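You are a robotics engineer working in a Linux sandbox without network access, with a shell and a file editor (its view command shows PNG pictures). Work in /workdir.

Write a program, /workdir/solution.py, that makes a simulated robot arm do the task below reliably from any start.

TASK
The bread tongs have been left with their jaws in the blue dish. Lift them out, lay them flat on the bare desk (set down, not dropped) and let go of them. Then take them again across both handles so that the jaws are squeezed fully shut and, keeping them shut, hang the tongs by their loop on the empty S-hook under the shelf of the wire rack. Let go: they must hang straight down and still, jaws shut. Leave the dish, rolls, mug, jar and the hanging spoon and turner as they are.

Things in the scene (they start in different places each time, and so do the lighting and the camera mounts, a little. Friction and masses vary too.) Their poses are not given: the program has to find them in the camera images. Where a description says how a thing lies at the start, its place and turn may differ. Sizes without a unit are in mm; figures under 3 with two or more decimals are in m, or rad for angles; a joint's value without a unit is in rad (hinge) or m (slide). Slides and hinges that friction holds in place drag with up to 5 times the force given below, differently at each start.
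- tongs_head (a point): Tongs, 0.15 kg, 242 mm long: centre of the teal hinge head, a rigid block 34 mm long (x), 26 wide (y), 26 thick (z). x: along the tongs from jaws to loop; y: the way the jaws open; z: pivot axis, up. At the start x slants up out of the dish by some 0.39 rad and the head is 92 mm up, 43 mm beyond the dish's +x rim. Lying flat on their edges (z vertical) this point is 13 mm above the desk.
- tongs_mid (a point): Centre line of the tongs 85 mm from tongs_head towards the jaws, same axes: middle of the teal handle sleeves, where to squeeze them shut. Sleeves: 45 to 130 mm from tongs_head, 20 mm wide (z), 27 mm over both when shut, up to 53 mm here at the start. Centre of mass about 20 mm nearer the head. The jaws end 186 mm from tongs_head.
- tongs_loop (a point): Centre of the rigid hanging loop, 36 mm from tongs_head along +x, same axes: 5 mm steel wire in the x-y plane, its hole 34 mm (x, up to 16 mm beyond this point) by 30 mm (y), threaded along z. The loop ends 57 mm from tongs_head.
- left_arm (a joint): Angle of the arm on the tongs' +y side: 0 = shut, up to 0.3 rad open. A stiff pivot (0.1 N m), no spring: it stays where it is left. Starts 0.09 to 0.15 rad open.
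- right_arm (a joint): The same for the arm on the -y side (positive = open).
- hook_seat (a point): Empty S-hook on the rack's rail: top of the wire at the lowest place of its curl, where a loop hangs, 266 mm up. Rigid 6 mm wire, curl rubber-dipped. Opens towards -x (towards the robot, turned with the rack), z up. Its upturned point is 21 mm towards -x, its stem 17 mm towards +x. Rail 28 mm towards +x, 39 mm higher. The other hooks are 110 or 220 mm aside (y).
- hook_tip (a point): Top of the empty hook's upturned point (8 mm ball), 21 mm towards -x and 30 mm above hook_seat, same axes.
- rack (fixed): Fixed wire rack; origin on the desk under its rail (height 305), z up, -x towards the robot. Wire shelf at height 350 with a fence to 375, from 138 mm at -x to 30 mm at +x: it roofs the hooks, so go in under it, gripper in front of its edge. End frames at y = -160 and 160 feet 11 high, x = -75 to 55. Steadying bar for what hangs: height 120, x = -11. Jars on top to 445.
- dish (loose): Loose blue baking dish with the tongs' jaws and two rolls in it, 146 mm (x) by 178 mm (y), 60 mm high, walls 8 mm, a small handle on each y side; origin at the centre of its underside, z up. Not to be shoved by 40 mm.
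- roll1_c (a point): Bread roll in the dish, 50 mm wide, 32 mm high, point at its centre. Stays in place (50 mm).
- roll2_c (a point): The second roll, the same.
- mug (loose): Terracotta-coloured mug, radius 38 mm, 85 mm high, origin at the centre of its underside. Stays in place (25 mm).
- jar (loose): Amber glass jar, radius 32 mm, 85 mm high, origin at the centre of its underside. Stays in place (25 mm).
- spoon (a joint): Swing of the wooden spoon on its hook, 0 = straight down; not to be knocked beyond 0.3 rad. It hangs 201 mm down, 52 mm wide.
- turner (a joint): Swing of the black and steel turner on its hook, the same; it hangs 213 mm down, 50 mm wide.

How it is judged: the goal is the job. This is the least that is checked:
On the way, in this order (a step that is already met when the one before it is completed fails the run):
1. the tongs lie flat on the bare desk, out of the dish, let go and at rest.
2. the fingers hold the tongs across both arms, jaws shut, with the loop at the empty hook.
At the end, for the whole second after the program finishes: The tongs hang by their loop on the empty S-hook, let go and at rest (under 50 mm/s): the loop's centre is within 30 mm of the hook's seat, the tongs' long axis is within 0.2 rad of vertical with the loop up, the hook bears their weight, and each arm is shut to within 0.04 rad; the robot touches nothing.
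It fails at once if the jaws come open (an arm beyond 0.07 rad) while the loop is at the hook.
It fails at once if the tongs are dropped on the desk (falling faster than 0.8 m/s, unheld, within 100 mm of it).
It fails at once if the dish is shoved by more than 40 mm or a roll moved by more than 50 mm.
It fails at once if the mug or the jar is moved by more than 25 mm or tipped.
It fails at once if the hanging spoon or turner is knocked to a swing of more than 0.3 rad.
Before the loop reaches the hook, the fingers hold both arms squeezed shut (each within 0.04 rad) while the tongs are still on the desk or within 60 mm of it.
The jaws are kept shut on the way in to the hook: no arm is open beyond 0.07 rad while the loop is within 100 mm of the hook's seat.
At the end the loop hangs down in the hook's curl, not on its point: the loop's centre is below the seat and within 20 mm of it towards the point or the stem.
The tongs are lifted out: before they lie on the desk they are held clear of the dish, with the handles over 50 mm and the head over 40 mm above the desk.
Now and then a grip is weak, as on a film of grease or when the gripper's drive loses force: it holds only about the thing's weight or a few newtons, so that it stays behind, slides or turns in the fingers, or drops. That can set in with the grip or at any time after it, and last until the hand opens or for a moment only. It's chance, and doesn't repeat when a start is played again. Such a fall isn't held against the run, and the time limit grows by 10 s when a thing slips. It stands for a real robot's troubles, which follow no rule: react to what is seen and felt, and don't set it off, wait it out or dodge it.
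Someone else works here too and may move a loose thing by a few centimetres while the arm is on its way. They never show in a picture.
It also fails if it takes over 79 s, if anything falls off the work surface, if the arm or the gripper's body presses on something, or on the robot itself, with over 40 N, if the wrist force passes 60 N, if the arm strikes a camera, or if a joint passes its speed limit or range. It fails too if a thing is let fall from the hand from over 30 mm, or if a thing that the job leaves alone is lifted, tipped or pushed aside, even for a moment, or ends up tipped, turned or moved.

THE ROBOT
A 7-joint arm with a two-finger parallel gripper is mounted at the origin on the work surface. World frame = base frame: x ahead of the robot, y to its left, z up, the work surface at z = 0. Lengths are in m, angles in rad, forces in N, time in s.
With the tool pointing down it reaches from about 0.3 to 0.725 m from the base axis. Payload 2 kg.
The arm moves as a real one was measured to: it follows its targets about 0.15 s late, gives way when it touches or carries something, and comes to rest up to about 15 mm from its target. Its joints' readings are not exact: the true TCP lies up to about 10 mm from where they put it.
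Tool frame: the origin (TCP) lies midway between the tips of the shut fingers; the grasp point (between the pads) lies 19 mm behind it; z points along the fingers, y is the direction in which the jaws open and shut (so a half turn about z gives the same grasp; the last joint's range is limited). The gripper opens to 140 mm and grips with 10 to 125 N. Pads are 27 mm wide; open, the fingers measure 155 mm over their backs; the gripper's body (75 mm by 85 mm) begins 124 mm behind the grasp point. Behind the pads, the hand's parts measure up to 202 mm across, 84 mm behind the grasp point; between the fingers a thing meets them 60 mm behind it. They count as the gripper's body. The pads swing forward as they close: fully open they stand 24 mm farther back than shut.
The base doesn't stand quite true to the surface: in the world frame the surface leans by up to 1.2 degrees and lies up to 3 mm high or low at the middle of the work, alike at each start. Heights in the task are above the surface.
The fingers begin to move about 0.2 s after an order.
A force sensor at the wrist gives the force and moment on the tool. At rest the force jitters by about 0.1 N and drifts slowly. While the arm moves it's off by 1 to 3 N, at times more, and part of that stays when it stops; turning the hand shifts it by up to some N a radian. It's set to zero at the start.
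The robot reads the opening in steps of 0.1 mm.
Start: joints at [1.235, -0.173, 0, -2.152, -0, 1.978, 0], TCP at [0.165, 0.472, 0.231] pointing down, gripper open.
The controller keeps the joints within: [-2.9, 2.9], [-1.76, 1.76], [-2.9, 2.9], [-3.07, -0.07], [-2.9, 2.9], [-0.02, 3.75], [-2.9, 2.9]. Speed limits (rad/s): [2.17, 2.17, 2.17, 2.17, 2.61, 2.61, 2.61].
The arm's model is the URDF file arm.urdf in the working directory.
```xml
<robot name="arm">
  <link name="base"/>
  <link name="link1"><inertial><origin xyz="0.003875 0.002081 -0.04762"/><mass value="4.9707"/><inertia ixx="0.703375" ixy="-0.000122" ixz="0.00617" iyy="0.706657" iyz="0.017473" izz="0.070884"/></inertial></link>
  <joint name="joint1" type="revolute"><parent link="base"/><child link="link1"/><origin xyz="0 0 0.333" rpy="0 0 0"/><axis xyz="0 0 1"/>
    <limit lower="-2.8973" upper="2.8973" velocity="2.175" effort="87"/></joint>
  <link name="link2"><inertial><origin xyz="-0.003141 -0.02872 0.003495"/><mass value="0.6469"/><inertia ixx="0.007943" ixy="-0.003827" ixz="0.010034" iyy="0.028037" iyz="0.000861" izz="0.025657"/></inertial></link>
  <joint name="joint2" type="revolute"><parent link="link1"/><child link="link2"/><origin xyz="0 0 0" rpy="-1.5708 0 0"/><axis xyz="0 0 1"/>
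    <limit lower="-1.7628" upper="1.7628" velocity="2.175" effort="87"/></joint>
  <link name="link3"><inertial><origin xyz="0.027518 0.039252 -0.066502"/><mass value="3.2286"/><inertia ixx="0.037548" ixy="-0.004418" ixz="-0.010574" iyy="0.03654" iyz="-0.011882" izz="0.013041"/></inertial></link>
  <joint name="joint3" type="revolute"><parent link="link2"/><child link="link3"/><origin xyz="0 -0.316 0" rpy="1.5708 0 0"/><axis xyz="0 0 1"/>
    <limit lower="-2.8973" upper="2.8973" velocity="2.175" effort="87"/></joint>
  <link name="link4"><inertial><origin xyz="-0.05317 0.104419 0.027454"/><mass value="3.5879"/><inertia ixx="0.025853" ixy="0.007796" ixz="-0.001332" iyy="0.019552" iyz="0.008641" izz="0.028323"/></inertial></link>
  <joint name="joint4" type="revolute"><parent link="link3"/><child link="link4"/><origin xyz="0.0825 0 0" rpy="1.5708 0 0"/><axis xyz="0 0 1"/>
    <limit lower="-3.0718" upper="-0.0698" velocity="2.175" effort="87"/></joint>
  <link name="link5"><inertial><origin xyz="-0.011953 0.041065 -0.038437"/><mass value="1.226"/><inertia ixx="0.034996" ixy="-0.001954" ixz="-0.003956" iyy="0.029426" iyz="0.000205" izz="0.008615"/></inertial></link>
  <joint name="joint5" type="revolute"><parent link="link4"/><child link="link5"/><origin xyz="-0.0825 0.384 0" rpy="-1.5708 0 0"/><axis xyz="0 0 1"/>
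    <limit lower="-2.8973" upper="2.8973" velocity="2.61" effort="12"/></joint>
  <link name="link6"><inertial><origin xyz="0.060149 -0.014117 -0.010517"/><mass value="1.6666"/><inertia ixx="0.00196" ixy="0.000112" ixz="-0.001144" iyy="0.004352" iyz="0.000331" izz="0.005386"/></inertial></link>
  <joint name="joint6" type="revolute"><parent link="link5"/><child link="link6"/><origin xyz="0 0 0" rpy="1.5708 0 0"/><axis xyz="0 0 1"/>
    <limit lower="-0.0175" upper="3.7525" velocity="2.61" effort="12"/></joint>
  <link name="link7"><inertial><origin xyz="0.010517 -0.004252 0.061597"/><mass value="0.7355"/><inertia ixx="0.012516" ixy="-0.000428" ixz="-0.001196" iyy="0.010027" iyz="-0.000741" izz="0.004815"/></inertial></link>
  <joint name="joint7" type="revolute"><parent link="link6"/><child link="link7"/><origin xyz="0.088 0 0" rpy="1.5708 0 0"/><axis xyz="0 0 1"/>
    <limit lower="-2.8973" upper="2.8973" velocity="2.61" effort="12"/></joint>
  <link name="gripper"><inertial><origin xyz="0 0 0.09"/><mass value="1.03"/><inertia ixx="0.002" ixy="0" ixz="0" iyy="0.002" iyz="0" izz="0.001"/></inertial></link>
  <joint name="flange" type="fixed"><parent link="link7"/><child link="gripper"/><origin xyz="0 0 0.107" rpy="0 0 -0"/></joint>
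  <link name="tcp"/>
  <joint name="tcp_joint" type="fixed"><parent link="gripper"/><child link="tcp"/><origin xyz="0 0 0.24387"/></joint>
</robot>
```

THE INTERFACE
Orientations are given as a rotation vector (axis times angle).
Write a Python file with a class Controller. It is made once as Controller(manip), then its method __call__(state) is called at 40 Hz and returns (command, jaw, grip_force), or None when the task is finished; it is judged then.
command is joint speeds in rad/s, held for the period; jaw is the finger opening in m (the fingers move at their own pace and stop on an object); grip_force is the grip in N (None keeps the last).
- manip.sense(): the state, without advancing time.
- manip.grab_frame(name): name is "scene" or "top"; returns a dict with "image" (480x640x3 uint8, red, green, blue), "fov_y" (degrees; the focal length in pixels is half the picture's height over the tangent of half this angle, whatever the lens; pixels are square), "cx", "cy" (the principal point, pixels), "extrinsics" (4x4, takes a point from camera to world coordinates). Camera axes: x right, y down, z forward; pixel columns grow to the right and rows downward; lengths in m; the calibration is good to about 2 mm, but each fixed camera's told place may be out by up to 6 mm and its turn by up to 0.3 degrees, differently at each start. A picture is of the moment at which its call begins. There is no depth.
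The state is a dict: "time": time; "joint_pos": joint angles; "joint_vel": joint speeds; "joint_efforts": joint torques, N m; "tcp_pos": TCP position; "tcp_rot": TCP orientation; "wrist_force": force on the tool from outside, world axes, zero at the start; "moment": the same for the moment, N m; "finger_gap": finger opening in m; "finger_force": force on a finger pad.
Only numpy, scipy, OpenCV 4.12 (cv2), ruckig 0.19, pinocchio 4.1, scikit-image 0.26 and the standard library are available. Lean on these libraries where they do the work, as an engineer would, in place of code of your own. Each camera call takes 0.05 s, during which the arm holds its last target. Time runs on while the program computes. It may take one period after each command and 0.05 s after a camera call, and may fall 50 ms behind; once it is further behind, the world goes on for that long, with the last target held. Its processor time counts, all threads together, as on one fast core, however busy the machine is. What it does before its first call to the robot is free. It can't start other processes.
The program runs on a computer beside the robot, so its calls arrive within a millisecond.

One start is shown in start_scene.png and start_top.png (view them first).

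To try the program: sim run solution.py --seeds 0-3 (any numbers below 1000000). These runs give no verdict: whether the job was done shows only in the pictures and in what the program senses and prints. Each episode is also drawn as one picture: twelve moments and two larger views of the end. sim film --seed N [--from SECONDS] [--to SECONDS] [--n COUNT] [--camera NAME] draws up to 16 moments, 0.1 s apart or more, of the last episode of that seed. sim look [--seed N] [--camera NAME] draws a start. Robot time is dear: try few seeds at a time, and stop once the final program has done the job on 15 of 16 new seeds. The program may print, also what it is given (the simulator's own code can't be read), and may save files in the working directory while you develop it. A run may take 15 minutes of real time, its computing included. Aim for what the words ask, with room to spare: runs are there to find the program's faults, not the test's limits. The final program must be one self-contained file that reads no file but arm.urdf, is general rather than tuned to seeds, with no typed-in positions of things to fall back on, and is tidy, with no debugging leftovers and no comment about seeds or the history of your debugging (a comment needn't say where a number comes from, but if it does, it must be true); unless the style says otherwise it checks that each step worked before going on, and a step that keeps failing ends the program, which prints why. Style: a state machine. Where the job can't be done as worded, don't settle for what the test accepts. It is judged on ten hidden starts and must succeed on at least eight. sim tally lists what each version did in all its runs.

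View /workdir/start_scene.png

View /workdir/start_top.png

```bash
cd /workdir; ls -la; sim --help; sim run --help; sim look --help; sim film --help; nproc; python -V; python -c "import matplotlib"
```

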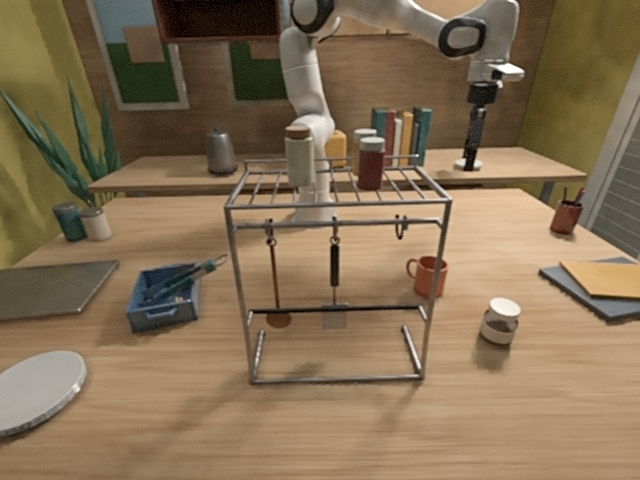

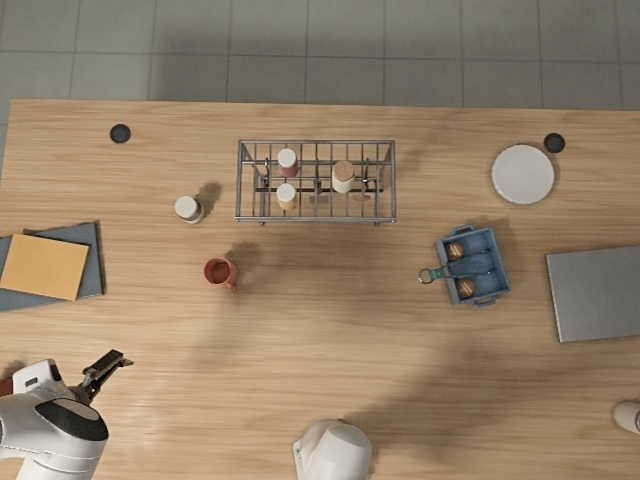

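```text
total 820
drwxr-xr-x  3 agent agent   4096 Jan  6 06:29 .
drwxr-xr-x 23 root  root    4096 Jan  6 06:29 ..
-rw-r--r--  1 agent agent   3564 Jan  1  1970 arm.urdf
drwxr-xr-x  2 agent agent   4096 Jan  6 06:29 pics
-rw-r--r--  1 agent agent 436988 Jan  1  1970 start_scene.png
-rw-r--r--  1 agent agent 384085 Jan  1  1970 start_top.png
usage: sim [-h] {run,look,film,tally} ...

positional arguments:
  {run,look,film,tally}

options:
  -h, --help            show this help message and exit
usage: sim run [-h] [--seeds SEEDS] [--film] program

positional arguments:
  program

options:
  -h, --help     show this help message and exit
  --seeds SEEDS
  --film
usage: sim look [-h] [--seed SEED] [--camera CAMERA]

options:
  -h, --help       show this help message and exit
  --seed SEED
  --camera CAMERA
usage: sim film [-h] [--seed SEED] [--from START] [--to STOP] [--n N]
                [--camera CAMERA]

options:
  -h, --help       show this help message and exit
  --seed SEED
  --from START
  --to STOP
  --n N
  --camera CAMERA
4
Python 3.13.15
Traceback (most recent call last):
  File "<string>", line 1, in <module>
    import matplotlib
ModuleNotFoundError: No module named 'matplotlib'
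```

```bash
cd /workdir; mkdir -p data; cat > grab.py <<'E'
import numpy as np, pickle, os, time
class Controller:
    def __init__(s,m):
        s.m=m
        d={n:[m.grab_frame(n) for _ in range(3)] for n in ('scene','top')}
        d['state']=m.sense()
        k=len(os.listdir('data'))
        pickle.dump(d,open(f'data/s{k}.pkl','wb'))
        print(k,d['state'])
        for n in ('scene','top'):
            print({a:b for a,b in d[n][0].items() if a!='image'})
    def __call__(s,st): return None
E
time sim run grab.py --seeds 0-1; ls data pics
```

```text
seed 0: ran (1.6 s)
  peaks (forces smoothed over 0.04 s; joint_speed as a share of its limit): {'wrist_N': 0.03, 'joint_speed': 0.0}
  printed:
    0 {'time': 0.3, 'joint_pos': array([ 1.23501626e+00, -1.71916819e-01,  4.49529154e-05, -2.15157824e+00,
           -1.09616654e-05,  1.97843582e+00, -4.65227049e-06]), 'joint_vel': array([-0.00107594, -0.0015911 , -0.00125155, -0.00037341, -0.00037901,
            0.00069788,  0.00247328]), 'joint_efforts': array([ -0.36058415, -25.75481371,  -0.59651381,  24.09941186,
             0.64597767,   2.58717876,  -0.05656613]), 'tcp_pos': array([0.16471675, 0.4720285 , 0.23051507]), 'tcp_rot': array([ 2.56077608e+00,  1.81864747e+00, -1.55311003e-03]), 'wrist_force': array([-0.09486371, -0.0438503 , -0.04640241]), 'moment': array([ 0.00306784, -0.0020419 ,  0.01253993]), 'finger_force': 0.0, 'finger_gap': 0.14}
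    {'fov_y': 73.54816221180637, 'cx': 314.1848061350967, 'cy': 242.5325453458519, 'extrinsics': array([[ 0.02617331,  0.51334571, -0.85778269,  1.10947385],
           [ 0.99965315, -0.01093365,  0.02395885,  0.00711027],
           [ 0.00292048, -0.85811225, -0.51345383,  0.54369806],
           [ 0.        ,  0.        ,  0.        ,  1.        ]])}
    {'fov_y': 52.58613590942732, 'cx': 325.9323592799694, 'cy': 248.6240179622144, 'extrinsics': array([[-0.0072496 , -0.98756904,  0.15701856,  0.33270862],
           [-0.99996103,  0.00636839, -0.00611456,  0.01707118],
           [ 0.0050386 , -0.15705677, -0.98757672,  1.3130077 ],
           [ 0.        ,  0.        ,  0.        ,  1.        ]])}
seed 1: ran (1.6 s)
  peaks (forces smoothed over 0.04 s; joint_speed as a share of its limit): {'wrist_N': 0.03, 'joint_speed': 0.0}
  printed:
    1 {'time': 0.3, 'joint_pos': array([ 1.23499652e+00, -1.71910972e-01,  4.70158112e-05, -2.15158789e+00,
           -8.52417833e-06,  1.97845244e+00,  6.07867351e-07]), 'joint_vel': array([ 0.00289367, -0.00062778,  0.00091564, -0.00052367,  0.00134581,
            0.00187469,  0.00051605]), 'joint_efforts': array([ -0.3823813 , -25.76504011,  -0.60389178,  24.08736659,
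             0.64081651,   2.58924716,  -0.04111887]), 'tcp_pos': array([0.16472485, 0.47202684, 0.23050904]), 'tcp_rot': array([ 2.56079962e+00,  1.81861810e+00, -1.55339556e-03]), 'wrist_force': array([-0.11484377, -0.06302147,  0.0019532 ]), 'moment': array([-0.00405444, -0.00981618, -0.00735123]), 'finger_force': 0.0, 'finger_gap': 0.14}
    {'fov_y': 73.54816221180637, 'cx': 314.1848061350967, 'cy': 242.5325453458519, 'extrinsics': array([[ 0.07610401,  0.47538045, -0.87648252,  1.11166174],
           [ 0.99709048, -0.03246635,  0.0689674 , -0.01442499],
           [ 0.00432957, -0.87918108, -0.47646814,  0.50535219],
           [ 0.        ,  0.        ,  0.        ,  1.        ]])}
    {'fov_y': 52.58613590942732, 'cx': 325.9323592799694, 'cy': 248.6240179622144, 'extrinsics': array([[-1.99039885e-02, -9.86026128e-01,  1.65397417e-01,
             3.15536927e-01],
           [-9.99801469e-01,  1.97826663e-02, -2.38099879e-03,
             2.77108101e-02],
           [-9.24274892e-04, -1.65411972e-01, -9.86224125e-01,
             1.33430721e+00],
           [ 0.00000000e+00,  0.00000000e+00,  0.00000000e+00,
             1.00000000e+00]])}
2 run
data:
s0.pkl
s1.pkl

pics:

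real	0m5.818s
user	0m0.021s
sys	0m0.013s
```

```bash
cd /workdir; sim run grab.py --seeds 2-11 | grep -c ran; ls data pics; cat > v.py <<'E'
import pickle,cv2,numpy as np
for n in ('scene','top'):
    ims=[pickle.load(open(f'data/s{k}.pkl','rb'))[n][0]['image'][:,:,::-1] for k in range(12)]
    cv2.imwrite(f'pics/all_{n}.png',np.vstack([np.hstack(ims[i*3:i*3+3]) for i in range(4)]))
E
python v.py; sim look --seed 0 --camera top; sim look --seed 0 --camera foo
```

View /workdir/pics/all_scene.png

View /workdir/pics/all_top.png

```text
10
data:
s0.pkl
s1.pkl
s10.pkl
s11.pkl
s2.pkl
s3.pkl
s4.pkl
s5.pkl
s6.pkl
s7.pkl
s8.pkl
s9.pkl

pics:
picture: /workdir/pics/look_1.png
refused: cameras: scene, top
```

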